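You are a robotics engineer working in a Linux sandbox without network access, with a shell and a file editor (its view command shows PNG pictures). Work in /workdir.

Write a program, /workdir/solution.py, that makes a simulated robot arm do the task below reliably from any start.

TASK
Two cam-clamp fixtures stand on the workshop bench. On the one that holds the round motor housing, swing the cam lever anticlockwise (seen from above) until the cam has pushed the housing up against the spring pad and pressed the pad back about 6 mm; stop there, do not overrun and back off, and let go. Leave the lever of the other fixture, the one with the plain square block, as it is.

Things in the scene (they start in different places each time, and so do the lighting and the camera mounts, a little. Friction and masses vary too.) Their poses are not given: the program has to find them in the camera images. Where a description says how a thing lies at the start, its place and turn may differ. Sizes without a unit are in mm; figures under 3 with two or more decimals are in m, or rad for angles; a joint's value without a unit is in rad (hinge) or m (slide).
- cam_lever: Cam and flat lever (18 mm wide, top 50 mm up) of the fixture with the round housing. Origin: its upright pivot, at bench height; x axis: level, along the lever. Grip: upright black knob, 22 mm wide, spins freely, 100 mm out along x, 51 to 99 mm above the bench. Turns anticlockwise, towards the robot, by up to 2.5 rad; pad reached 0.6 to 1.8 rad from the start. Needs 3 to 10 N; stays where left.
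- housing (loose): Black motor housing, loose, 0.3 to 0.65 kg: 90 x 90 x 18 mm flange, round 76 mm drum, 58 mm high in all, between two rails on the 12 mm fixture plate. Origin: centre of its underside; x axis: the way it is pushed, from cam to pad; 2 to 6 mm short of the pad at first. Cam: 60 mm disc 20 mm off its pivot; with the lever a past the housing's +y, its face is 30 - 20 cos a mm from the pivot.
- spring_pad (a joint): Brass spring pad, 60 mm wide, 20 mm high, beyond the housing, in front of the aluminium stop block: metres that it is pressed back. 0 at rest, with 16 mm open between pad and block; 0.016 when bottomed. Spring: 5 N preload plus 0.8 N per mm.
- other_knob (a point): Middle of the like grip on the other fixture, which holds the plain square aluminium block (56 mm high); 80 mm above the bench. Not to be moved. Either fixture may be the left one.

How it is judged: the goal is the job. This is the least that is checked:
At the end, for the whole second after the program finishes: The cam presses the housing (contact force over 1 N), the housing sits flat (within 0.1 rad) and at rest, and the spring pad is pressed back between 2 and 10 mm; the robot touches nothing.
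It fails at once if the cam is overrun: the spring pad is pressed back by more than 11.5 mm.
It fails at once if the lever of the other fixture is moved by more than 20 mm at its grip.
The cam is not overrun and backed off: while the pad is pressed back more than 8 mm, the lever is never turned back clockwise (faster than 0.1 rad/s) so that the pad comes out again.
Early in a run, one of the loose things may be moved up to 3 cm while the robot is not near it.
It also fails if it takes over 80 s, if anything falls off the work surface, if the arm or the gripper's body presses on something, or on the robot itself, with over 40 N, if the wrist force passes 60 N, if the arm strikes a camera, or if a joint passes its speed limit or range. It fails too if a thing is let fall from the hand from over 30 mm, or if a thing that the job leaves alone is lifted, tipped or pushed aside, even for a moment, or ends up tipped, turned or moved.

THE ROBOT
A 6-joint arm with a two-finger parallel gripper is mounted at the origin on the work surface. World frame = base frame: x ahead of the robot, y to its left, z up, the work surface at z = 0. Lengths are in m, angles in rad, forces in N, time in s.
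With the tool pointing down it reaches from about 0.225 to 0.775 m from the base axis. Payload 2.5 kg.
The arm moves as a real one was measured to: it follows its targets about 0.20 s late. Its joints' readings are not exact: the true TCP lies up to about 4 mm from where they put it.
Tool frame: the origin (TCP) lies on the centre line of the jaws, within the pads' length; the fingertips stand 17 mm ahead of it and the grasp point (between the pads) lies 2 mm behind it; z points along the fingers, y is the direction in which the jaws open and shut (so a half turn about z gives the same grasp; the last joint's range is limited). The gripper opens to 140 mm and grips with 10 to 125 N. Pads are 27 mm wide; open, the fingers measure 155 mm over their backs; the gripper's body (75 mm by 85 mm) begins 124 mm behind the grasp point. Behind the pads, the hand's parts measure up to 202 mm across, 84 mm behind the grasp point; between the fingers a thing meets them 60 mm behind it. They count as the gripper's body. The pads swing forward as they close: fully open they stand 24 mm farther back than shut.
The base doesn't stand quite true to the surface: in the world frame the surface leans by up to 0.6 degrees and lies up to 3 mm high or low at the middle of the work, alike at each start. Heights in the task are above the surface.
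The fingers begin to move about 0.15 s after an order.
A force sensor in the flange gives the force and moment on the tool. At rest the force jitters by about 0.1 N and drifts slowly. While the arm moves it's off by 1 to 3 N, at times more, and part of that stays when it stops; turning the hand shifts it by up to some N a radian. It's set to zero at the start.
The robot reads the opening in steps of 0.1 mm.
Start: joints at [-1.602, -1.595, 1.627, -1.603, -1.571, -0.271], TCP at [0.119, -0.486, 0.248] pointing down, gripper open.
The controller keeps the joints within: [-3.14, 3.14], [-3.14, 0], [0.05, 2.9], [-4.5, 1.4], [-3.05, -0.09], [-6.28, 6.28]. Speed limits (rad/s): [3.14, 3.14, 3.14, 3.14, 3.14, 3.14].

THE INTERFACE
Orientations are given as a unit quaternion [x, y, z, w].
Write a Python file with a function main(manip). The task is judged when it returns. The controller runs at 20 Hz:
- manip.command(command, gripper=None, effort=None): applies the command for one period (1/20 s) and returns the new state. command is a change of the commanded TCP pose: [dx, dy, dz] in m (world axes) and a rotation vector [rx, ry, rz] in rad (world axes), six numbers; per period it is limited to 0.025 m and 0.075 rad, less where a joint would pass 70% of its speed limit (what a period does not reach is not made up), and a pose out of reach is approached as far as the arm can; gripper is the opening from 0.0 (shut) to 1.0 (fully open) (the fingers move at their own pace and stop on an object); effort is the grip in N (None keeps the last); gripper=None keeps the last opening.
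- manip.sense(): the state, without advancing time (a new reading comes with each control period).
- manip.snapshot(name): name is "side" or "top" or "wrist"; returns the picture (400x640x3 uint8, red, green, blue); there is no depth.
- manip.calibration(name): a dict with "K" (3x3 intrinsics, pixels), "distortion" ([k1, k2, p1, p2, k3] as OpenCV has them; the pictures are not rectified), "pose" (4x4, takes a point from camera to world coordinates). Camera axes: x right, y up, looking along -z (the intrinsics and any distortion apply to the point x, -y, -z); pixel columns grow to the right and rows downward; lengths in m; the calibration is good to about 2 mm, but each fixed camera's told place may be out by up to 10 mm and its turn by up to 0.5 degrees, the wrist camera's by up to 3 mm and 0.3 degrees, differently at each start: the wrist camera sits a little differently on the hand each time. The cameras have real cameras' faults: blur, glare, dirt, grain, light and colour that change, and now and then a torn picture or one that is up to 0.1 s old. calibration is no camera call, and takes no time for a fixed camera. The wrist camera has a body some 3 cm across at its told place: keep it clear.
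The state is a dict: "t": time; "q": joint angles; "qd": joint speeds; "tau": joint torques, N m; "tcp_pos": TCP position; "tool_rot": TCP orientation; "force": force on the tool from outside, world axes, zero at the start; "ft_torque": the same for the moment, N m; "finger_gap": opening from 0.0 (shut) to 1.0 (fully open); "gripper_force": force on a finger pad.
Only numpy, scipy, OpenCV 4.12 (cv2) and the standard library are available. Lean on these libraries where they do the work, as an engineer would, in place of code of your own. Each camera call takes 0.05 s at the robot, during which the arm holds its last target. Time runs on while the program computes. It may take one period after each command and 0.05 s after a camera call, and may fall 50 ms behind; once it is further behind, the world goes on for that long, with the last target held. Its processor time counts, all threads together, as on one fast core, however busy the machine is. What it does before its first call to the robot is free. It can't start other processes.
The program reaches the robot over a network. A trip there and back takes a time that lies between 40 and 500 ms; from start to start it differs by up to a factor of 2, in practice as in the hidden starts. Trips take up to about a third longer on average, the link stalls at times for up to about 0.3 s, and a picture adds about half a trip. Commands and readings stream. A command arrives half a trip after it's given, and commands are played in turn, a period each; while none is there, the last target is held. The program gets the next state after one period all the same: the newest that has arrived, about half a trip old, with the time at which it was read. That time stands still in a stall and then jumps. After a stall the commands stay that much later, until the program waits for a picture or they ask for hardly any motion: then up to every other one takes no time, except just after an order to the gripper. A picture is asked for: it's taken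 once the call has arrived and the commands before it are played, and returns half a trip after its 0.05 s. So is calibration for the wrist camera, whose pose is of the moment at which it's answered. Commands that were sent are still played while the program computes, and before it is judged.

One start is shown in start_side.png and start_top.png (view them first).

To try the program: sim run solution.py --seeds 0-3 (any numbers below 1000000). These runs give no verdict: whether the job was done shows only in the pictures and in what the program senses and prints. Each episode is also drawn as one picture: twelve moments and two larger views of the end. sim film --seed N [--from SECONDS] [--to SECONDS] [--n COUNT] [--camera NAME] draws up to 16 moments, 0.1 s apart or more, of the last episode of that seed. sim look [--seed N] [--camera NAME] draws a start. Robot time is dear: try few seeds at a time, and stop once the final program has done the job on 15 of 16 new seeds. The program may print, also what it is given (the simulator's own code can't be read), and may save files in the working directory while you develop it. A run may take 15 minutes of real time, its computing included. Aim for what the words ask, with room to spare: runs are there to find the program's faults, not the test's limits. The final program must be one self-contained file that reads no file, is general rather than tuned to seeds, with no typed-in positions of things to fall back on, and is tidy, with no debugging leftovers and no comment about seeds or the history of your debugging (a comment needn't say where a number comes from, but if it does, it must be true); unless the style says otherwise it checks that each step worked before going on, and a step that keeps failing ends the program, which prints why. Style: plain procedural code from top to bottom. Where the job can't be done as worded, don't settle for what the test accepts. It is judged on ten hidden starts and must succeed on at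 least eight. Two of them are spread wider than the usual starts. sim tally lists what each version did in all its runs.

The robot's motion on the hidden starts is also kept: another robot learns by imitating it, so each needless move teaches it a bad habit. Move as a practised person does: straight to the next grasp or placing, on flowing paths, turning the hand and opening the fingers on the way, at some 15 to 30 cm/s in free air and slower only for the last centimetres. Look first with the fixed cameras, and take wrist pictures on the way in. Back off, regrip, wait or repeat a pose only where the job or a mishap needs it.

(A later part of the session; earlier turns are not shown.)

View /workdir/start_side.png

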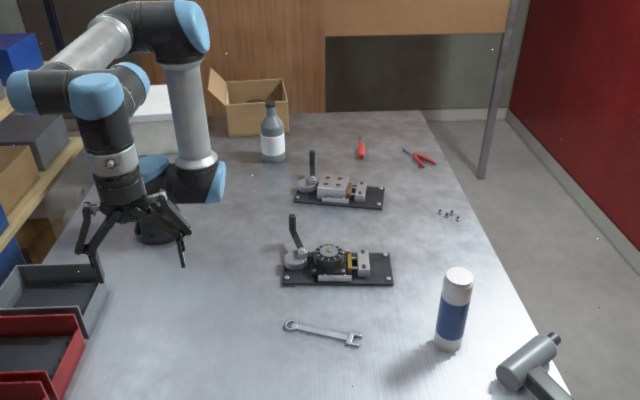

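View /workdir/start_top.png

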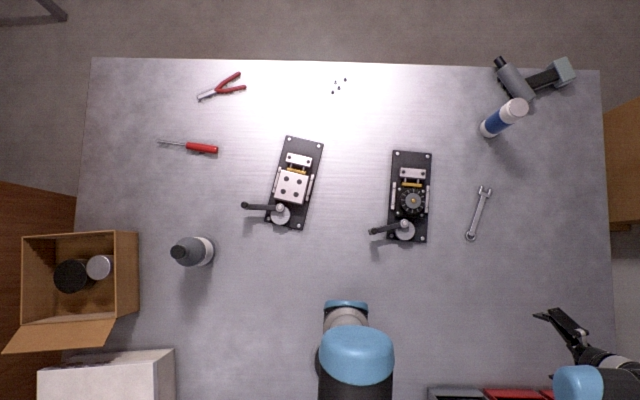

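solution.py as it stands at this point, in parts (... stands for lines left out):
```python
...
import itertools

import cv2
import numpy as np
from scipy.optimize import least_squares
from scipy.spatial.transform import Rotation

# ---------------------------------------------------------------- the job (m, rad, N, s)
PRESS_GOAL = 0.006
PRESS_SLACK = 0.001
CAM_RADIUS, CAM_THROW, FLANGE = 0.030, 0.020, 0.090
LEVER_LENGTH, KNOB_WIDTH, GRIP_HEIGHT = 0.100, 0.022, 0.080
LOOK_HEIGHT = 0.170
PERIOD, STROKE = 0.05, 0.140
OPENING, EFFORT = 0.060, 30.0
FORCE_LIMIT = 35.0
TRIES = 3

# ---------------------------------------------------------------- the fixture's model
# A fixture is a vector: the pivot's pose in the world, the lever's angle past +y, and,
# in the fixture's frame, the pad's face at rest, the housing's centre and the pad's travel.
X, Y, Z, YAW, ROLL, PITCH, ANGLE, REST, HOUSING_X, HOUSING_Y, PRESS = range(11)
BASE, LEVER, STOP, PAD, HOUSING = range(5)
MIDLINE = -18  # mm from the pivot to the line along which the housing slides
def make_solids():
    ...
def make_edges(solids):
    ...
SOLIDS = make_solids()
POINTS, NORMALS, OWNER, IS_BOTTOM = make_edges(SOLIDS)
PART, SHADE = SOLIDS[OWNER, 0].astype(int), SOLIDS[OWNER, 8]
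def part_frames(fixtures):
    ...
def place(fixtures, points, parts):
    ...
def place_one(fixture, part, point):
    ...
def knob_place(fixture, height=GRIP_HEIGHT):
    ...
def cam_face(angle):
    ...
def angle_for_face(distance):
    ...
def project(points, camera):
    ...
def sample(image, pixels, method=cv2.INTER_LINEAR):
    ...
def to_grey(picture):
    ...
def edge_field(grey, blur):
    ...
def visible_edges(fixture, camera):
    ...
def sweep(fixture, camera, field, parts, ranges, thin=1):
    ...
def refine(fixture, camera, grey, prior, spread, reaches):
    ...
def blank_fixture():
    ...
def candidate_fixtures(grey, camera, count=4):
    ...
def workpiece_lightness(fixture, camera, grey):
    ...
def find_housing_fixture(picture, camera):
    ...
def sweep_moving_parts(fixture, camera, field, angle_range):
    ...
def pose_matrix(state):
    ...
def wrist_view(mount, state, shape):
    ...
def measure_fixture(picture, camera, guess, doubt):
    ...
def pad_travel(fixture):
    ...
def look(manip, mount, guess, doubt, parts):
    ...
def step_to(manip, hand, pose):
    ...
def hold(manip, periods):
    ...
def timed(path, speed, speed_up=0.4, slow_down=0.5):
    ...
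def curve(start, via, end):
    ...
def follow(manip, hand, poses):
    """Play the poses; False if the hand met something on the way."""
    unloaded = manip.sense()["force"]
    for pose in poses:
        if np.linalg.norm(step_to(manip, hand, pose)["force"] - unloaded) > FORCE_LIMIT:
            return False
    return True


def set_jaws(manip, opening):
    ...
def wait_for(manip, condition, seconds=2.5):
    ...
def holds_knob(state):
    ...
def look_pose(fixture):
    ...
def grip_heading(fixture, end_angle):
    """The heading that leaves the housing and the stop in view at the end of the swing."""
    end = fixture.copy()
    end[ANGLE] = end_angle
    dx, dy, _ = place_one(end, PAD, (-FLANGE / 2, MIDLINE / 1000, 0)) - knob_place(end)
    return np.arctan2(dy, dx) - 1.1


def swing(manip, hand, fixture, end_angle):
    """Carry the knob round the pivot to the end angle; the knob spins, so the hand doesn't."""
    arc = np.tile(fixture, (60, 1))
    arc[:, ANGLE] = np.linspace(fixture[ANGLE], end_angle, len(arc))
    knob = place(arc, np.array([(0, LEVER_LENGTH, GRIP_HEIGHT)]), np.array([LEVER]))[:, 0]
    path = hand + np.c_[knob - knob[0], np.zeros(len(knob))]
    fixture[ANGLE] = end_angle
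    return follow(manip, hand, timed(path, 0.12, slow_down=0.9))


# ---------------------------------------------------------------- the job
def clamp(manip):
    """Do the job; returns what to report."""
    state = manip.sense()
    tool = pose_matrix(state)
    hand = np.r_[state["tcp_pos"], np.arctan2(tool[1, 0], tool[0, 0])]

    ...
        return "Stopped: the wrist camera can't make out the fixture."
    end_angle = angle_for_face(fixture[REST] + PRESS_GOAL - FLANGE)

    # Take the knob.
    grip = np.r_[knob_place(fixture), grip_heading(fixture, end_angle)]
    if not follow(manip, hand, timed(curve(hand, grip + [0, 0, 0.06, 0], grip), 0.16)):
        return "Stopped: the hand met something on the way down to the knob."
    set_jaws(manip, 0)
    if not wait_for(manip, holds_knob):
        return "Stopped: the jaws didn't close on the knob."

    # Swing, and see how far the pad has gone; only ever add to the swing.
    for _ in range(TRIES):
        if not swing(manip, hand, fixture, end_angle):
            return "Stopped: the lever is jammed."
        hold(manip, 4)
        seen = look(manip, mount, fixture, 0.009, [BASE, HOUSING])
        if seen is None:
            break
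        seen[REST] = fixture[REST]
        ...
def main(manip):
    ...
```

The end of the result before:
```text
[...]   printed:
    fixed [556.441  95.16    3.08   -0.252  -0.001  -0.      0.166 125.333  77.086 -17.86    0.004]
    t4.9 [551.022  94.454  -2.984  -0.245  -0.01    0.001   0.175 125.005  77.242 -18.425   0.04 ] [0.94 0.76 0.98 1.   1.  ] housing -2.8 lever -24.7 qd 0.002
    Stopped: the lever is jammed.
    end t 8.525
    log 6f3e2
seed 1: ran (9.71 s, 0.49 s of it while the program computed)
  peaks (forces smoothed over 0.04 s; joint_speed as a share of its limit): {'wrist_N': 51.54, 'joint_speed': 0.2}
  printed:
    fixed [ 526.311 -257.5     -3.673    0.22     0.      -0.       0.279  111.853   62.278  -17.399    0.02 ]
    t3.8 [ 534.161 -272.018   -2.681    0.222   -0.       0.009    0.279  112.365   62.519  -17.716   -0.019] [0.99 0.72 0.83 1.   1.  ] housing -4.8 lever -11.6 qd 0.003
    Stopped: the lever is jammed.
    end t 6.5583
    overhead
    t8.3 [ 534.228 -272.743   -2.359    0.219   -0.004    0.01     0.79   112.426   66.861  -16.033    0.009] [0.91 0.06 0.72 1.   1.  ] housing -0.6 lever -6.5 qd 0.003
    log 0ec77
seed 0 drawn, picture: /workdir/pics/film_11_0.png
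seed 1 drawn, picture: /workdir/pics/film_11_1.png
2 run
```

```bash
cd /workdir; cat > tr.py <<'E'
import pickle,sys,numpy as np
np.set_printoptions(precision=1,suppress=True,linewidth=170)
L=pickle.load(open('data/run_%s.pkl'%sys.argv[1],'rb'));t0=float(sys.argv[2]);t1=float(sys.argv[3]);k=int(sys.argv[4]) if len(sys.argv)>4 else 1
p=L['st'][0][2]['tcp_pos'].copy()
for i,(c,kw,s) in enumerate(L['st']):
    p=p+c[:3]
    if t0<s['t']<t1 and (i%k==0 or kw):print('%.2f'%s['t'],p*1e3,s['tcp_pos']*1e3,'F',s['force'],'T',s['ft_torque'].round(2)*100,'gap %.1f gf %.1f'%(s['finger_gap']*140,s['gripper_force']),kw or '')
E
python3 tr.py 6f3e2 5 9; python3 tr.py 0ec77 4.9 7
```

View /workdir/pics/film_11_0.png

```text
5.03 [562.7 170.8 168.7] [562.9 169.8 170. ] F [ 0.8 -0.6 -0.2] T [-4. -3.  0.] gap 60.0 gf 0.0 
5.08 [562.5 172.1 167. ] [562.9 169.9 170. ] F [ 1.  -0.7 -0.1] T [-3. -3. -1.] gap 60.0 gf 0.0 
5.12 [562.2 173.9 164.5] [562.9 169.9 170. ] F [ 0.6 -0.7 -0.1] T [-4. -4. -1.] gap 60.0 gf 0.0 
5.17 [561.7 176.3 161.3] [562.9 169.9 170. ] F [ 0.8 -0.7 -0.1] T [-4. -3. -1.] gap 60.0 gf 0.0 
5.22 [561.2 179.  157.4] [562.9 169.9 170. ] F [ 0.9 -0.6 -0.1] T [-5. -2. -1.] gap 60.0 gf 0.0 
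5.28 [560.7 182.  153.1] [562.9 169.9 170. ] F [ 0.8 -0.8 -0. ] T [-4. -2. -0.] gap 60.0 gf 0.0 
5.33 [560.1 184.9 148.5] [562.9 170.  169.8] F [ 1.  -0.6 -0.3] T [-5. -3. -1.] gap 60.0 gf 0.0 
5.38 [559.6 187.7 143.5] [562.9 170.3 169.5] F [ 0.9 -0.5  0.3] T [-5. -3. -0.] gap 60.0 gf 0.0 
5.42 [559.2 190.2 137.8] [562.8 170.9 168.7] F [ 0.9 -0.9  0.3] T [-7. -4.  0.] gap 60.0 gf 0.0 
5.47 [558.8 192.2 131.2] [562.6 171.8 167.4] F [ 0.9 -0.7  0.7] T [-6. -4. -0.] gap 60.0 gf 0.0 
5.53 [558.6 193.6 123.8] [562.4 173.2 165.5] F [ 0.8 -1.1  1.2] T [-8. -4. -0.] gap 60.0 gf 0.0 
5.58 [558.4 194.3 116. ] [562.1 175.1 162.9] F [ 0.4 -0.5  1.1] T [-6. -3. -0.] gap 60.0 gf 0.0 
5.62 [558.3 194.7 108.1] [561.7 177.3 159.8] F [ 0.1 -0.1  0.5] T [-5. -2.  1.] gap 60.0 gf 0.0 
5.67 [558.3 194.9 100.5] [561.3 179.7 156.2] F [ 0.7 -0.3  1.1] T [-3. -1. -2.] gap 60.0 gf 0.0 
5.72 [558.3 194.9  93.7] [560.8 182.3 152.1] F [ 0.6 -0.9  1.5] T [-3. -0.  0.] gap 60.0 gf 0.0 
5.78 [558.3 194.9  87.9] [560.4 184.9 147.4] F [-0.5 -0.7  0.9] T [-1.  2. -0.] gap 60.0 gf 0.0 
5.83 [558.3 195.   83.2] [560.  187.3 142.2] F [-0.5 -0.5  1. ] T [0. 2. 0.] gap 60.0 gf 0.0 
5.88 [558.3 195.   79.9] [559.6 189.4 136.2] F [-0.8 -0.4  1.2] T [0. 4. 2.] gap 60.0 gf 0.0 
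5.92 [558.3 195.   77.7] [559.3 191.1 129.6] F [-0.7  0.4  1.7] T [1. 4. 0.] gap 60.0 gf 0.0 
5.97 [558.3 195.   76.5] [559.1 192.4 122.6] F [-1.2 -0.   1.2] T [3. 5. 0.] gap 60.0 gf 0.0 
6.03 [558.3 195.   76.1] [558.9 193.3 115.4] F [-1.7  0.8  1.1] T [3. 5. 2.] gap 60.0 gf 0.0 
6.08 [558.3 195.   76.1] [558.8 193.9 108.3] F [-1.8  1.1  0.4] T [1. 5. 2.] gap 60.0 gf 0.0 
6.12 [558.3 195.   76.1] [558.7 194.3 101.5] F [-1.9  0.5  0.1] T [1. 6. 1.] gap 60.0 gf 0.0 {'gripper': 0.0, 'effort': 30.0}
6.17 [558.3 195.   76.1] [558.5 194.5  95.4] F [-2.2  0.1  0.9] T [-0.  5.  0.] gap 60.0 gf 0.0 
6.22 [558.3 195.   76.1] [558.4 194.7  90.2] F [-2.4 -0.6 -0.1] T [-3.  5. -0.] gap 60.0 gf 0.0 
6.28 [558.3 195.   76.1] [558.3 194.8  85.9] F [-2.4  0.3 -0.2] T [-0.  5.  1.] gap 60.0 gf 0.0 
6.33 [558.3 195.   76.1] [558.3 194.8  82.6] F [-2.3  0.   0.5] T [-2.  6. -0.] gap 60.0 gf 0.0 
6.38 [558.3 195.   76.1] [558.3 194.9  80.2] F [-1.4  0.3 -0.2] T [-3.  6.  1.] gap 60.0 gf 0.0 
6.42 [558.3 195.   76.1] [558.3 194.9  78.7] F [-2.3  0.1 -0.2] T [-1.  7.  1.] gap 60.0 gf 0.0 
6.47 [558.3 195.   76.1] [558.2 194.9  77.7] F [-2.1  0.5  0.5] T [-2.  5. -1.] gap 60.0 gf 0.0 
6.53 [558.3 195.   76.1] [558.3 194.9  77. ] F [-2.1  0.   0.1] T [-1.  4.  0.] gap 52.1 gf 0.0 
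6.58 [558.3 195.   76.1] [558.3 194.9  76.6] F [-2.1  0.2  0.2] T [0. 6. 1.] gap 39.8 gf 0.0 
6.62 [558.3 195.   76.1] [558.3 194.9  76.4] F [-2.2  0.3  0.4] T [-0.  7. -0.] gap 27.3 gf 0.0 
6.67 [558.3 195.   76.1] [558.3 194.7  76.5] F [-4.7 -1.5  6.5] T [-78. 124.   1.] gap 20.1 gf 32.5 
6.72 [558.2 195.   76.1] [558.3 194.7  76.5] F [-4.2 -1.4  6.5] T [-72. 109.  -1.] gap 20.1 gf 32.6 
6.78 [557.7 195.   76.1] [558.3 194.7  76.5] F [-4.6 -1.4  6.8] T [-70. 118.  -0.] gap 20.1 gf 32.6 
6.83 [556.4 195.1  76.1] [558.3 194.7  76.4] F [-4.6 -1.3  7.1] T [-71. 122.   0.] gap 20.1 gf 32.6 
6.88 [554.  195.2  76.1] [558.3 194.7  76.5] F [-4.9 -1.5  7.1] T [-72. 125.   1.] gap 20.1 gf 32.6 
6.92 [550.4 195.2  76.1] [558.3 194.7  76.4] F [-4.9 -1.2  7.1] T [-73. 126.  -1.] gap 20.1 gf 32.7 
6.97 [545.7 195.   76.1] [558.3 194.7  76.4] F [-4.9 -1.3  7.2] T [-75. 127.  -0.] gap 20.1 gf 32.7 
7.03 [540.3 194.6  76.1] [558.3 194.7  76.4] F [-4.8 -1.3  7.2] T [-72. 124.   0.] gap 20.1 gf 32.7 
7.08 [534.4 193.8  76.1] [558.3 194.7  76.5] F [-4.3 -1.3  7. ] T [-74. 108.   0.] gap 20.1 gf 32.7 
7.12 [528.5 192.6  76.2] [558.2 194.8  76.5] F [-2.3 -1.4  5.7] T [-70.  36.   1.] gap 20.1 gf 32.6 
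7.17 [522.7 191.   76.2] [557.9 194.7  76.5] F [ 1.4 -0.8  3. ] T [-58. -80.   1.] gap 20.1 gf 32.3 
7.22 [517.  189.1  76.2] [556.9 194.8  76.4] F [ 1.9 -0.5  3.1] T [-46. -80.   2.] gap 20.1 gf 32.4 
7.28 [511.4 186.9  76.3] [555.  194.9  76.5] F [ 2.4 -0.3  2.4] T [-25. -90.   2.] gap 20.1 gf 32.3 
7.33 [506.  184.4  76.3] [552.3 194.9  76.5] F [2.8 0.7 2.7] T [  3. -93.   1.] gap 20.1 gf 32.3 
7.38 [500.7 181.5  76.4] [548.7 194.9  76.5] F [2.9 2.  2.6] T [ 41. -96.   0.] gap 20.1 gf 32.3 
7.42 [495.7 178.3  76.4] [544.3 194.7  76.6] F [1.8 3.6 2.4] T [ 84. -91.   1.] gap 20.1 gf 32.3 
7.47 [490.8 174.8  76.4] [539.4 194.2  76.6] F [2.  4.8 2.4] T [122. -84.   2.] gap 20.1 gf 32.3 
7.53 [486.1 171.1  76.5] [534.1 193.5  76.6] F [1.8 5.9 2.4] T [156. -73.   3.] gap 20.1 gf 32.3 
7.58 [481.7 167.   76.5] [528.7 192.4  76.7] F [1.4 6.9 1.9] T [193. -56.   3.] gap 20.1 gf 32.4 
7.62 [477.5 162.7  76.6] [523.1 191.   76.7] F [0.1 7.9 2.1] T [228. -35.   2.] gap 20.1 gf 32.4 
7.67 [473.6 158.2  76.7] [517.5 189.3  76.8] F [-1.1  8.8  3.2] T [261. -12.   3.] gap 20.1 gf 32.4 
7.72 [470.  153.4  76.7] [512.1 187.2  76.8] F [-1.7 10.1  3.4] T [289.  15.   3.] gap 20.1 gf 32.5 
7.78 [466.6 148.4  76.8] [506.7 184.7  76.9] F [-2.3 10.9  4.7] T [320.  46.   5.] gap 20.1 gf 32.5 
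7.83 [463.6 143.3  76.8] [501.4 182.   76.9] F [-3.1 11.7  5.3] T [342.  82.   4.] gap 20.1 gf 32.6 
7.88 [460.8 137.9  76.9] [496.3 178.9  77. ] F [-4.2 12.8  7. ] T [366. 121.   5.] gap 20.1 gf 32.7 
7.92 [458.5 132.4  76.9] [491.4 175.6  77. ] F [-5.9 13.5  8.2] T [386. 164.   5.] gap 20.1 gf 32.8 
7.97 [456.4 126.8  77. ] [486.6 171.9  77. ] F [-7.6 13.1  8.8] T [407. 209.   5.] gap 20.1 gf 32.9 
8.03 [454.7 121.   77.1] [482.2 168.   77.1] F [-8.7 14.   9.6] T [424. 262.   5.] gap 20.1 gf 33.0 
8.07 [453.3 115.2  77.1] [477.9 163.8  77.1] F [-10.2  15.1  11.5] T [439. 315.   5.] gap 20.3 gf 33.2 
8.12 [452.3 109.3  77.2] [473.9 159.3  77.1] F [-12.7  14.8  13.8] T [446. 375.   6.] gap 20.3 gf 33.3 
8.18 [451.6 103.4  77.2] [470.2 154.6  77.2] F [-14.6  15.3  15.3] T [453. 437.   5.] gap 20.3 gf 33.5 
8.22 [451.3  97.7  77.3] [466.7 149.7  77.2] F [-16.6  15.1  17.8] T [454. 504.   5.] gap 20.3 gf 33.7 
8.28 [451.3  92.3  77.3] [463.6 144.6  77.2] F [-18.   14.8  19.2] T [449. 574.   5.] gap 20.3 gf 33.8 
8.32 [451.6  87.2  77.4] [460.7 139.3  77.3] F [-20.4  13.   21.8] T [435. 647.   5.] gap 20.3 gf 34.0 
8.38 [452.1  82.5  77.4] [458.2 133.8  77.3] F [-23.   13.1  23. ] T [418. 720.   4.] gap 20.3 gf 34.2 
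8.43 [452.7  78.3  77.5] [456.  128.2  77.3] F [-24.9  12.7  25.7] T [393. 793.   6.] gap 20.3 gf 34.4 
8.47 [453.4  74.6  77.5] [454.2 122.4  77.3] F [-27.3  11.7  27.5] T [358. 861.   3.] gap 20.3 gf 34.6 
8.53 [454.1  71.4  77.5] [452.7 116.6  77.3] F [-29.1  11.3  28.4] T [312. 924.   5.] gap 20.3 gf 34.8 
4.91 [ 486.9 -184.1   77.5] [ 487.1 -184.3   93.3] F [ 1.   1.2 -0.4] T [-0. -1.  2.] gap 60.0 gf 0.0 
4.96 [ 486.9 -184.1   77.5] [ 487.  -184.2   88.7] F [ 0.7  0.6 -0.3] T [-2. -0.  3.] gap 60.0 gf 0.0 
5.01 [ 486.9 -184.1   77.5] [ 486.9 -184.2   85.1] F [1.  1.3 0.2] T [-1. -1.  4.] gap 60.0 gf 0.0 
5.06 [ 486.9 -184.1   77.5] [ 486.9 -184.1   82.4] F [0.8 1.5 0.1] T [-1. -1.  4.] gap 60.0 gf 0.0 
5.11 [ 486.9 -184.1   77.5] [ 486.9 -184.1   80.7] F [1.5 1.4 0.4] T [-1. -1.  2.] gap 60.0 gf 0.0 
5.16 [ 486.9 -184.1   77.5] [ 486.9 -184.1   79.5] F [1.3 1.2 0.5] T [-2.  1.  3.] gap 60.0 gf 0.0 
5.21 [ 486.9 -184.1   77.5] [ 486.8 -184.1   78.7] F [1.5 1.5 0.5] T [-1. -1.  3.] gap 59.2 gf 0.0 
5.26 [ 486.9 -184.1   77.5] [ 486.9 -184.1   78.3] F [1.3 1.9 0.2] T [-2. -3.  3.] gap 48.0 gf 0.0 
5.31 [ 486.9 -184.1   77.5] [ 486.9 -184.1   78. ] F [1.2 1.7 0.5] T [-0. -2.  4.] gap 35.6 gf 0.0 
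5.36 [ 486.9 -184.1   77.5] [ 486.7 -184.2   77.8] F [-3.  -1.5  4.1] T [-75. 133.   3.] gap 23.1 gf 1.7 
5.41 [ 486.9 -184.1   77.5] [ 486.8 -184.3   78. ] F [-2.2  2.4  7.5] T [ 21. 135.   2.] gap 20.4 gf 32.9 
5.46 [ 486.8 -184.1   77.5] [ 486.8 -184.3   78. ] F [-2.1  2.5  8. ] T [ 19. 137.   3.] gap 20.4 gf 32.9 
5.51 [ 486.4 -184.4   77.5] [ 486.8 -184.3   77.9] F [-2.2  2.6  8.4] T [ 22. 142.   3.] gap 20.4 gf 32.9 
5.56 [ 485.2 -185.    77.6] [ 486.8 -184.3   77.9] F [-2.3  2.6  8.6] T [ 24. 144.   2.] gap 20.4 gf 32.9 
5.61 [ 483.1 -186.2   77.6] [ 486.8 -184.3   77.9] F [-2.5  2.7  8.8] T [ 24. 147.   3.] gap 20.4 gf 32.9 
5.66 [ 480.1 -188.2   77.6] [ 486.8 -184.3   77.9] F [-2.7  2.7  8.9] T [ 24. 147.   2.] gap 20.4 gf 32.9 
5.71 [ 476.3 -190.8   77.6] [ 486.8 -184.3   77.9] F [-2.5  2.7  8.8] T [ 27. 149.   3.] gap 20.4 gf 32.9 
5.76 [ 471.9 -194.1   77.7] [ 486.8 -184.3   77.9] F [-2.5  2.8  8.7] T [ 27. 146.   3.] gap 20.4 gf 32.9 
5.81 [ 467.4 -198.    77.7] [ 486.7 -184.4   77.9] F [-1.9  2.7  8.4] T [ 29. 122.   3.] gap 20.4 gf 32.9 
5.86 [ 463.1 -202.2   77.8] [ 486.6 -184.4   77.9] F [0.9 3.4 7. ] T [52. 39.  2.] gap 20.4 gf 32.9 
5.91 [ 459.1 -206.6   77.8] [ 486.3 -184.6   78. ] F [3.6 4.9 5.2] T [ 84. -53.   5.] gap 20.4 gf 32.8 
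5.96 [ 455.3 -211.3   77.9] [ 485.2 -185.2   78. ] F [3.2 5.3 5.8] T [107. -43.   4.] gap 20.4 gf 32.8 
6.01 [ 451.8 -216.2   77.9] [ 483.3 -186.2   77.9] F [2.8 6.7 6.7] T [150. -24.   5.] gap 20.4 gf 32.9 
6.06 [ 448.6 -221.2   77.9] [ 480.7 -187.8   77.9] F [2.5 8.2 8.2] T [206.  12.   6.] gap 20.4 gf 33.0 
6.11 [ 445.7 -226.5   78. ] [ 477.5 -189.9   77.9] F [ 0.2 11.4  9.6] T [282.  63.   6.] gap 20.4 gf 33.2 
6.16 [ 443.2 -231.9   78. ] [ 473.8 -192.5   78. ] F [-1.3 13.2 11.8] T [356. 132.   6.] gap 20.4 gf 33.4 
6.21 [ 440.9 -237.5   78. ] [ 469.9 -195.6   78. ] F [-4.5 15.6 15.2] T [429. 212.   7.] gap 20.4 gf 33.6 
6.26 [ 439.1 -243.1   78.1] [ 465.8 -199.2   78. ] F [-7.  17.8 17.9] T [493. 301.   7.] gap 20.4 gf 33.9 
6.31 [ 437.6 -248.7   78.1] [ 461.8 -203.1   78. ] F [-9.8 18.7 19.8] T [548. 397.   9.] gap 20.4 gf 34.1 
6.36 [ 436.4 -254.1   78.1] [ 457.8 -207.4   78. ] F [-13.2  20.4  22.4] T [585. 498.   8.] gap 20.4 gf 34.3 
6.41 [ 435.6 -259.2   78.1] [ 454.1 -212.    78.1] F [-15.8  21.2  25.8] T [608. 600.   9.] gap 20.4 gf 34.4 
6.46 [ 435.2 -264.    78.1] [ 450.6 -216.9   78.1] F [-19.   20.8  27.1] T [613. 698.   8.] gap 20.4 gf 34.6 
6.51 [ 434.9 -268.3   78.2] [ 447.3 -222.    78.1] F [-21.5  20.2  29.2] T [605. 790.   8.] gap 20.4 gf 34.7 
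6.56 [ 434.8 -272.2   78.2] [ 444.3 -227.3   78.2] F [-24.5  20.5  30.3] T [580. 875.   6.] gap 20.4 gf 34.8
```

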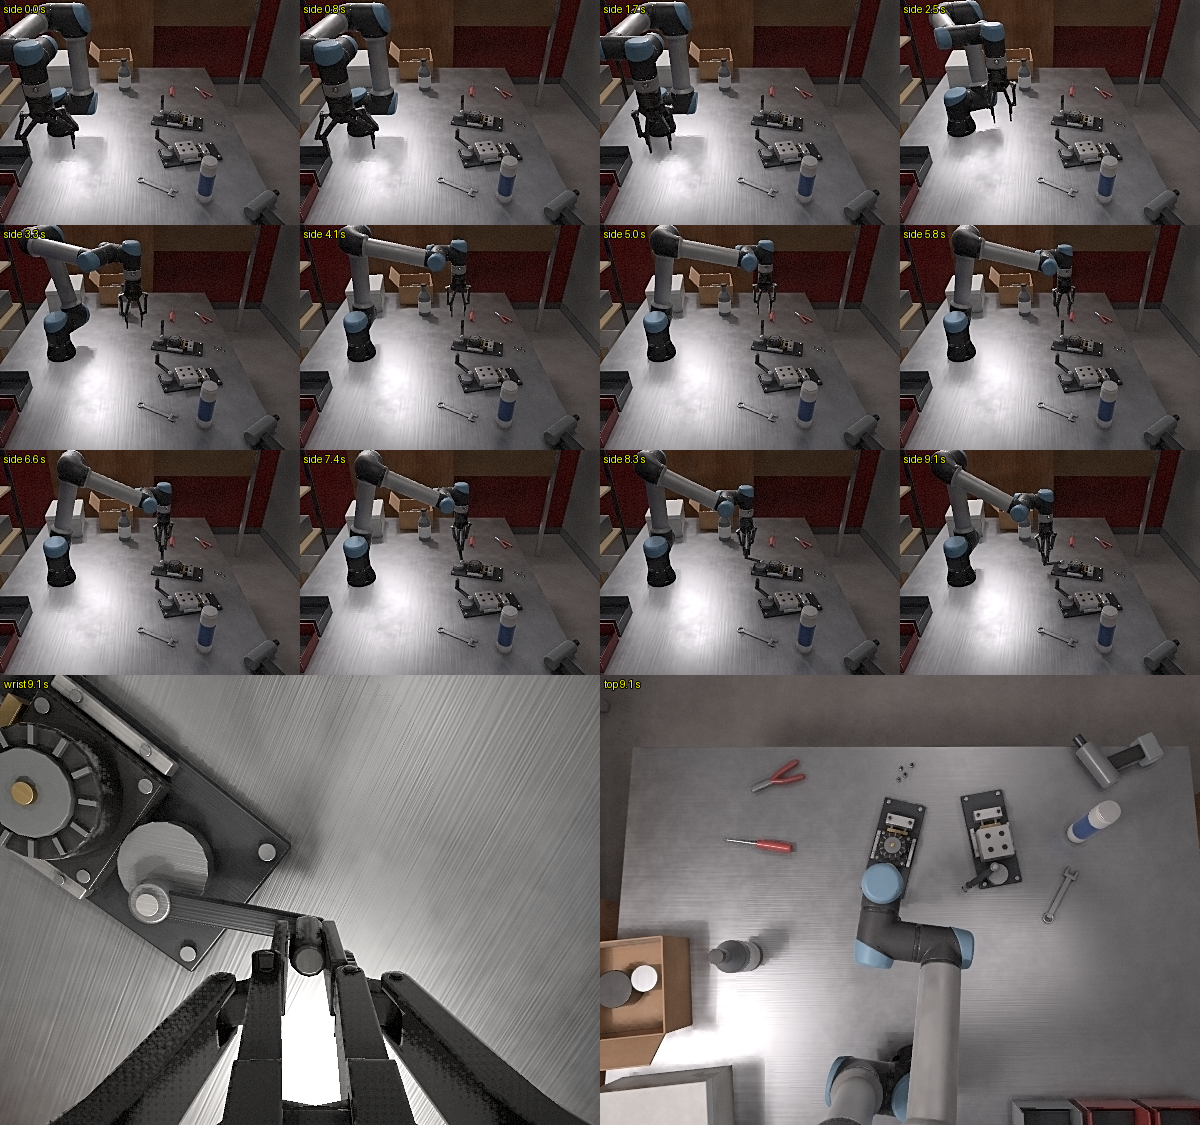

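```bash
cd /workdir; python3 - <<'E'
s=open('solution.py').read()
i=s.index('def swing(');j=s.index('# ---------------------------------------------------------------- the job\ndef clamp')
s=s[:i]+'''def swing(manip, hand, fixture, end_angle, unloaded):
    """Carry the knob round the pivot to the end angle; the knob spins, so the hand doesn't.

    The grip is stiff, so the hand has to find the lever's true circle. Each reading of place
    and force tells where the hand would have been free of load, outwards and upwards. A Kalman
    filter fits that as a function of the turn, and the commands, which run ahead of the
    readings, follow the fit. Returns False if the lever won't go on.
    """
    start, first = hand.copy(), fixture[YAW] + fixture[ANGLE] + np.pi / 2
    pivot = start[:2] - LEVER_LENGTH * np.array([np.cos(first), np.sin(first)])
    arc = np.outer([0, LEVER_LENGTH * (end_angle - fixture[ANGLE])], [1, 0, 0, 0])
    turns = timed(arc, SWING_SPEED, 0.8, 0.8)[:, 0] / LEVER_LENGTH
    fit, doubt = np.zeros((3, 2)), np.diag([0.0003, 0.003, 0.002]) ** 2
    give, progress, pace = np.zeros(2), 0.0, 1.0
    state = manip.sense()
    for _ in range(len(turns) + int(4 / PERIOD)):
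        load = state["force"] - unloaded
        arm = state["tcp_pos"][:2] - pivot
        radius = np.linalg.norm(arm)
        free = np.array([radius - LEVER_LENGTH, state["tcp_pos"][2] - start[2]])
        free += np.array([load[:2] @ arm / radius, load[2]]) / GRIP_STIFFNESS
        terms = circle_terms(np.arctan2(arm[1], arm[0]) - first)
        doubt += np.diag([0.00005, 0.0001, 0.0001]) ** 2
        gain = doubt @ terms / (terms @ doubt @ terms + 0.0004 ** 2)
        fit += np.outer(gain, free - terms @ fit)
        doubt -= np.outer(gain, terms @ doubt)

        pace += 0.3 * (np.clip((FORCE_LIMIT - np.linalg.norm(load)) / 15, 0, 1) - pace)
        progress += pace
        turn = np.interp(progress, np.arange(len(turns) + 1), np.r_[0, turns])
        give += np.clip(circle_terms(turn) @ fit - give, -0.0004, 0.0004)
        outward = np.array([np.cos(first + turn), np.sin(first + turn)])
        state = step_to(manip, hand, np.r_[pivot + (LEVER_LENGTH + give[0]) * outward,
                                           start[2] + give[1], start[3]])
        if progress >= len(turns):
            fixture[ANGLE] = end_angle
            return True
    return False


'''+s[j:]
s=s.replace('def swing(','''def circle_terms(turn):
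    """The terms in which a misplaced or leaning circle departs from the planned one."""
    return np.array([1, np.sin(turn), 1 - np.cos(turn)])


def swing(''')
s=s.replace("OPENING, EFFORT = 0.060, 30.0","OPENING, EFFORT = 0.060, 22.0\nSWING_SPEED = 0.11\nGRIP_STIFFNESS = np.array([15e3, 30e3])  # N/m, level and upright")
s=s.replace('''    set_jaws(manip, 0)
''','''    unloaded = manip.sense()["force"]
    set_jaws(manip, 0)
''').replace("if not swing(manip, hand, fixture, end_angle):","if not swing(manip, hand, fixture, end_angle, unloaded):")
open('solution.py','w').write(s)
E
python3 mkdev.py t; sed -i 's/^            fixture\[ANGLE\] = end_angle/            print("fit",fit.T*1e3);fixture[ANGLE] = end_angle/' dev.py; sim run dev.py --seeds 0-1; python3 tr.py 6f3e2 6.4 11.5 2; python3 tr.py 0ec77 5.2 9 2
```

```text
seed 0: stopped at 15.05 s: the program stopped with an error, or used up its computing time (15.05 s, 0.62 s of it while the program computed)
  peaks (forces smoothed over 0.04 s; joint_speed as a share of its limit): {'wrist_N': 9.78, 'joint_speed': 0.27}
  printed:
    Traceback (most recent call last):
      File "/workdir/dev.py", line 543, in main
        _main(W(manip))
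        ~~~~~^^^^^^^^^^
      File "/workdir/dev.py", line 523, in main
        print(clamp(manip))
              ~~~~~^^^^^^^
      File "/workdir/dev.py", line 519, in clamp
        return f"Done: {pad_travel(seen) * 1000:.1f} mm"
                        ~~~~~~~~~~^^^^^^
      File "/workdir/dev.py", line 335, in pad_travel
        return fixture[HOUSING_X] + FLANGE / 2 - fixture[REST]
               ~~~~~~~^^^^^^^^^^^
    TypeError: 'NoneType' object is not subscriptable
    fixed [556.441  95.16    3.08   -0.252  -0.001  -0.      0.166 125.333  77.086 -17.86    0.004]
    t4.9 [551.02   94.403  -3.131  -0.245  -0.011  -0.      0.174 125.116  77.265 -18.464  -0.104] [0.94 0.78 0.84 1.   1.  ] housing -2.9 lever -24.8 qd 0.002
    fit [[-0.356  1.71   0.787]
     [ 0.482  0.716  0.604]]
    t9.9 [555.878  92.02   -4.31   -0.247  -0.004  -0.004   2.103 117.371  79.381 -15.971   7.084] [0.5  0.28 0.8  0.9  0.94] housing 7.0 lever 12.8 qd 0.001
    fit [[-0.143  0.059 -0.066]
     [-0.105 -0.04  -0.058]]
    t11.9 [548.862  94.5    -4.476  -0.244   0.003   0.001   2.66  124.932  93.091 -15.773  13.542] [0.64 0.85 0.6  1.   0.86] housing 13.2 lever 12.8 qd 0.002
    t13.9 [548.565  94.33   -4.565  -0.246  -0.006  -0.005   2.688 126.09   74.317 -21.646  -0.425] [0.77 0.55 0.74 0.15 0.14] housing -6.8 lever 11.9 qd 0.004
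    t14.4 [548.737  94.233  -5.253  -0.246  -0.008  -0.005   2.686 126.078  74.145 -21.35   -1.901] [0.75 0.56 0.72 0.24 0.14] housing -6.9 lever 11.9 qd 0.002
    t14.9 [548.799  94.325  -5.562  -0.246  -0.007  -0.005   2.684 126.127  75.141 -23.862  -1.803] [0.75 0.6  0.74 0.2  0.24] housing -6.0 lever 11.8 qd 0.002
    log 6f3e2
seed 1: ran (14.37 s, 0.62 s of it while the program computed)
  peaks (forces smoothed over 0.04 s; joint_speed as a share of its limit): {'wrist_N': 26.12, 'joint_speed': 0.2}
  printed:
    fixed [ 526.311 -257.5     -3.673    0.22     0.      -0.       0.279  111.853   62.278  -17.399    0.02 ]
    t3.8 [ 534.174 -271.994   -2.668    0.221   -0.       0.009    0.279  112.381   62.502  -17.714   -0.048] [0.99 0.72 0.88 1.   1.  ] housing -4.9 lever -11.6 qd 0.003
    fit [[-0.026  4.451 -1.419]
     [ 0.539  1.304 -1.214]]
    t8.1 [ 533.274 -272.566   -3.208    0.219   -0.007    0.004    1.467  111.249   72.925  -15.59     6.529] [0.86 0.65 0.   0.4  0.95] housing 6.7 lever 6.7 qd 0.002
    t10.1 [ 532.609 -272.257   -2.143    0.22    -0.005    0.007    1.473  112.443   72.905  -15.623    5.563] [0.96 0.61 0.79 1.   0.99] housing 5.5 lever 5.6 qd 0.005
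    Done: 5.5 mm
    end t 10.125
    overhead
    t13.0 [ 534.072 -273.878   -1.54     0.22    -0.003    0.008    1.475  112.522   72.807  -15.624    5.27 ] [0.92 0.83 0.85 1.   1.  ] housing 5.3 lever 5.6 qd 0.001
    log 0ec77
seed 0 drawn, picture: /workdir/pics/film_13_0.png
seed 1 drawn, picture: /workdir/pics/film_13_1.png
2 run
6.47 [558.3 195.   75.8] [558.3 195.   77.5] F [-2.1  0.5  0.5] T [-2.  5. -1.] gap 60.0 gf 0.0 
6.58 [558.3 195.   75.8] [558.3 195.   76.4] F [-2.1  0.2  0.2] T [0. 6. 1.] gap 39.8 gf 0.0 
6.67 [558.3 195.   75.8] [558.3 194.8  76.2] F [-4.6 -1.3  6.2] T [-73. 120.   1.] gap 20.6 gf 26.0 
6.78 [558.2 194.8  76.1] [558.3 194.8  76.2] F [-4.6 -1.4  6.6] T [-70. 119.  -0.] gap 20.6 gf 26.1 
6.88 [557.2 194.8  76.2] [558.3 194.8  76.2] F [-4.9 -1.4  6.9] T [-71. 127.   1.] gap 20.6 gf 26.1 
6.97 [554.8 194.9  76.3] [558.3 194.8  76.2] F [-4.9 -1.2  7.1] T [-73. 128.  -0.] gap 20.6 gf 26.2 
7.08 [550.4 194.9  76.3] [558.3 194.7  76.2] F [-4.2 -1.   5.7] T [-65. 104.   0.] gap 20.6 gf 26.1 
7.17 [543.8 194.6  76.3] [558.2 194.7  76.3] F [-1.5 -0.5  2.4] T [-47.   6.  -0.] gap 20.4 gf 25.8 
7.28 [535.4 193.6  76.3] [557.6 194.7  76.3] F [ 1.6  0.1 -0.3] T [-20. -80.   2.] gap 20.4 gf 25.5 
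7.38 [525.6 191.5  76.3] [555.6 194.8  76.3] F [ 2.2  0.9 -0.6] T [  8. -86.  -0.] gap 20.4 gf 25.5 
7.47 [515.3 188.2  76.2] [552.  194.9  76.3] F [ 2.2  2.  -1.5] T [ 41. -90.   1.] gap 20.4 gf 25.4 
7.58 [505.1 184.   76.2] [546.4 194.8  76.4] F [ 2.4  3.6 -1.9] T [ 88. -90.   2.] gap 20.4 gf 25.4 
7.67 [495.4 178.7  76.3] [539.  194.2  76.4] F [ 1.2  5.1 -1.2] T [143. -79.   2.] gap 20.4 gf 25.5 
7.78 [486.5 172.3  76.5] [530.1 192.7  76.5] F [ 1.   7.  -0.3] T [197. -58.   4.] gap 20.4 gf 25.5 
7.88 [478.2 164.8  76.7] [520.4 190.2  76.5] F [0.2 8.7 1.5] T [239. -24.   4.] gap 20.4 gf 25.7 
7.97 [470.8 156.6  76.9] [510.5 186.6  76.6] F [-1.5  8.4  2.3] T [255.   8.   4.] gap 20.4 gf 25.8 
8.07 [464.4 147.5  77. ] [500.7 181.8  76.7] F [-1.8  9.5  2.9] T [260.  38.   3.] gap 20.4 gf 25.9 
8.18 [459.  137.7  77.2] [491.4 176.   76.8] F [-3.5  9.2  3.4] T [258.  70.   3.] gap 20.4 gf 25.9 
8.28 [454.7 127.4  77.4] [482.8 169.   76.9] F [-3.5  8.6  3.3] T [250.  97.   3.] gap 20.4 gf 25.9 
8.38 [451.7 116.6  77.5] [474.9 161.2  77. ] F [-5.   7.4  3. ] T [237. 123.   3.] gap 20.4 gf 25.9 
8.47 [449.8 105.6  77.6] [468.  152.5  77.1] F [-5.8  7.4  3.7] T [224. 148.   2.] gap 20.4 gf 25.9 
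8.57 [449.1  94.5  77.6] [462.  143.1  77.2] F [-6.   6.9  2.8] T [205. 169.   2.] gap 20.4 gf 25.9 
8.68 [449.6  84.2  77.7] [457.2 133.   77.3] F [-6.5  6.2  3.1] T [187. 191.   3.] gap 20.4 gf 25.9 
8.78 [450.9  75.5  77.7] [453.4 122.5  77.4] F [-6.5  6.1  4.2] T [172. 221.   3.] gap 20.4 gf 25.9 
8.88 [452.4  68.8  77.7] [450.9 111.7  77.4] F [-8.7  5.5  3.8] T [149. 243.   3.] gap 20.6 gf 26.0 
8.97 [453.6  64.3  77.8] [449.6 100.8  77.5] F [-8.6  4.   5.5] T [132. 250.   0.] gap 20.6 gf 26.0 
9.07 [454.4  61.8  77.8] [449.5  90.5  77.5] F [-8.5  5.2  5.7] T [160. 240.   3.] gap 20.6 gf 26.0 
9.18 [454.8  60.8  77.8] [450.3  81.3  77.6] F [-7.3  5.5  4.4] T [156. 200.   4.] gap 20.4 gf 26.0 
9.28 [454.9  60.7  77.8] [451.4  73.9  77.6] F [-5.4  5.8  3.3] T [164. 143.   1.] gap 20.4 gf 25.8 
9.38 [454.9  60.7  77.8] [452.7  68.4  77.6] F [-3.4  6.3  1. ] T [180.  79.   4.] gap 20.4 gf 25.7 
9.47 [454.9  60.7  77.8] [453.7  64.9  77.6] F [-2.2  6.3 -0.1] T [192.  40.   3.] gap 20.4 gf 25.6 
10.02 [455.1  60.6  77.7] [454.7  61.5  77.6] F [-2.4  6.6  0.1] T [203.  30.   1.] gap 20.4 gf 25.5 
10.12 [455.4  59.7  77.7] [454.7  61.5  77.6] F [-2.   6.6  0. ] T [204.  32.   3.] gap 20.4 gf 25.6 
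10.22 [456.3  57.5  77.7] [454.7  61.5  77.6] F [-2.3  6.7  0. ] T [205.  32.   2.] gap 20.4 gf 25.6 
10.32 [458.   53.4  77.7] [454.8  61.5  77.6] F [-2.6  6.4  0.6] T [198.  44.   3.] gap 20.4 gf 25.6 
10.42 [460.9  47.5  77.7] [454.8  61.3  77.6] F [-3.4  6.4  1.9] T [190.  67.   2.] gap 20.4 gf 25.6 
10.52 [465.1  40.4  77.7] [455.1  60.5  77.6] F [-3.9  6.6  2.2] T [189.  88.   2.] gap 20.4 gf 25.7 
10.62 [470.1  33.3  77.7] [455.8  58.7  77.6] F [-4.5  6.4  3.1] T [186. 112.   3.] gap 20.4 gf 25.8 
10.72 [475.1  27.3  77.8] [457.2  55.4  77.6] F [-5.8  6.2  4.8] T [179. 146.   1.] gap 20.4 gf 25.9 
10.82 [479.   23.   77.9] [459.6  50.4  77.6] F [-7.5  5.2  4.9] T [163. 195.   3.] gap 20.4 gf 26.0 
10.92 [481.7  20.4  77.8] [463.   44.1  77.5] F [-7.7  5.   4.5] T [144. 229.   2.] gap 20.6 gf 26.0 
11.02 [483.2  19.2  77.7] [467.3  37.5  77.5] F [-8.4  4.3  4.7] T [126. 243.   2.] gap 20.6 gf 26.0 
11.12 [483.7  18.9  77.7] [471.9  31.4  77.5] F [-8.7  4.   3.1] T [130. 228.   2.] gap 20.4 gf 25.9 
11.22 [483.7  18.9  77.7] [476.   26.6  77.5] F [-7.7  5.8  1.2] T [155. 189.   2.] gap 20.4 gf 25.8 
11.32 [483.7  18.9  77.7] [479.2  23.3  77.6] F [-6.8  5.4  2.1] T [170. 169.   2.] gap 20.4 gf 25.7 
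5.22 [ 486.9 -184.1   77.6] [ 486.8 -184.1   78.7] F [1.5 1.8 0.5] T [-3. -1.  4.] gap 59.2 gf 0.0 
5.33 [ 486.9 -184.1   77.6] [ 486.8 -184.1   78. ] F [1.2 1.6 0.7] T [-1. -1.  4.] gap 35.6 gf 0.0 
5.42 [ 486.9 -184.1   77.6] [ 486.8 -184.3   78. ] F [-1.9  2.2  6.8] T [ 12. 125.   2.] gap 20.7 gf 24.6 
5.53 [ 486.7 -184.2   77.9] [ 486.8 -184.3   77.9] F [-2.   2.3  7.8] T [ 16. 136.   3.] gap 20.7 gf 24.6 
5.62 [ 485.9 -184.6   78. ] [ 486.8 -184.3   77.9] F [-2.2  2.5  8.1] T [ 19. 138.   3.] gap 20.7 gf 24.6 
5.72 [ 483.8 -185.8   78.1] [ 486.8 -184.3   77.9] F [-2.4  2.5  8.2] T [ 18. 141.   2.] gap 20.7 gf 24.7 
5.83 [ 480.  -188.2   78.1] [ 486.8 -184.3   78. ] F [-1.4  1.7  6.2] T [  2. 111.   4.] gap 20.7 gf 24.5 
5.92 [ 474.6 -192.    78.1] [ 486.6 -184.4   78. ] F [1.3 1.8 2.5] T [-3. 16.  1.] gap 20.7 gf 24.2 
6.03 [ 468.1 -197.5   78.1] [ 486.1 -184.7   78.1] F [ 4.6  2.2 -0.2] T [ 13. -86.   4.] gap 20.7 gf 24.0 
6.12 [ 461.  -204.6   78.1] [ 484.1 -185.7   78.1] F [ 4.7  3.3 -0.3] T [ 37. -80.   3.] gap 20.7 gf 24.1 
6.22 [ 454.1 -213.    78.1] [ 480.7 -187.7   78.1] F [3.6 5.4 1. ] T [ 92. -50.   4.] gap 20.7 gf 24.2 
6.33 [ 447.6 -221.8   78.2] [ 475.9 -190.9   78.1] F [1.5 7.9 2.8] T [189.  15.   7.] gap 20.7 gf 24.4 
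6.42 [ 441.9 -231.4   78.4] [ 469.8 -195.5   78.1] F [-0.9 12.4  7.9] T [316. 125.   6.] gap 20.7 gf 24.7 
6.53 [ 437.2 -241.6   78.8] [ 463.  -201.7   78.1] F [-6.  15.2 13.3] T [440. 280.   8.] gap 20.7 gf 25.2 
6.62 [ 433.8 -251.7   79.2] [ 456.  -209.3   78.1] F [-10.1  17.   17. ] T [487. 416.   8.] gap 20.7 gf 25.5 
6.72 [ 431.8 -259.7   79.4] [ 449.4 -218.    78.2] F [-11.9  14.4  17.4] T [431. 453.   6.] gap 20.7 gf 25.5 
6.83 [ 431.  -266.6   79.4] [ 443.6 -227.6   78.4] F [-10.4  12.3  11.5] T [322. 396.   5.] gap 20.7 gf 25.0 
6.92 [ 431.  -273.4   79.2] [ 438.8 -237.6   78.5] F [-6.7  9.2  5.4] T [220. 265.   7.] gap 20.7 gf 24.5 
7.03 [ 431.5 -279.2   79. ] [ 435.4 -247.2   78.7] F [-0.8  5.9 -1.4] T [134.  81.   5.] gap 20.7 gf 23.9 
7.12 [ 432.1 -283.2   78.7] [ 433.2 -255.5   78.8] F [ 3.8  6.3 -5. ] T [122. -79.   4.] gap 20.7 gf 23.6 
7.22 [ 432.6 -285.4   78.6] [ 432.1 -262.9   78.8] F [ 5.   5.9 -6.2] T [ 143. -107.    4.] gap 20.7 gf 23.6 
7.33 [ 432.7 -286.2   78.5] [ 431.6 -269.8   78.7] F [ 3.3  6.5 -2.6] T [161. -60.   4.] gap 20.7 gf 23.8 
7.42 [ 432.7 -286.3   78.5] [ 431.7 -275.7   78.7] F [1.  7.1 0.7] T [172.  16.   4.] gap 20.7 gf 24.1 
7.53 [ 432.7 -286.3   78.5] [ 431.9 -280.3   78.6] F [-1.2  7.1  3.7] T [172.  82.   5.] gap 20.7 gf 24.3 
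7.62 [ 432.7 -286.3   78.5] [ 432.2 -283.2   78.6] F [-1.9  7.3  5.3] T [172. 118.   5.] gap 20.7 gf 24.5 
8.16 [ 432.7 -286.3   78.5] [ 432.5 -285.8   78.6] F [-1.6  7.3  6.1] T [170. 124.   4.] gap 20.7 gf 24.5 {'gripper': 0.4285714285714285, 'effort': 22.0}
8.21 [ 432.7 -286.3   78.5] [ 432.5 -285.8   78.6] F [-1.9  7.2  6.1] T [173. 126.   5.] gap 20.7 gf 24.5 
8.31 [ 432.7 -286.3   78.5] [ 432.5 -285.8   78.6] F [-1.8  7.3  6.3] T [173. 123.   3.] gap 20.7 gf 24.5 
8.41 [ 432.7 -286.3   78.5] [ 432.5 -285.8   78.6] F [-1.9  7.3  6.2] T [175. 127.   4.] gap 20.7 gf 24.5 
8.51 [ 432.7 -286.3   78.5] [ 432.5 -285.8   78.6] F [-0.9  6.4  2.3] T [152.  90.   4.] gap 21.6 gf 10.1 
8.61 [ 432.7 -286.3   78.6] [ 432.7 -286.2   78.6] F [1.3 1.8 0.3] T [0. 0. 4.] gap 45.1 gf 0.0 
8.71 [ 432.7 -286.3   81.7] [ 432.7 -286.3   78.5] F [1.3 1.6 0.2] T [-0.  1.  2.] gap 59.9 gf 0.0 
8.81 [ 432.7 -286.3   91.7] [ 432.7 -286.3   78.5] F [1.4 1.9 0.3] T [-0. -0.  3.] gap 60.0 gf 0.0 
8.91 [ 432.7 -286.3  108.6] [ 432.7 -286.3   78.6] F [1.2 1.6 0. ] T [-1. -0.  4.] gap 60.0 gf 0.0
```

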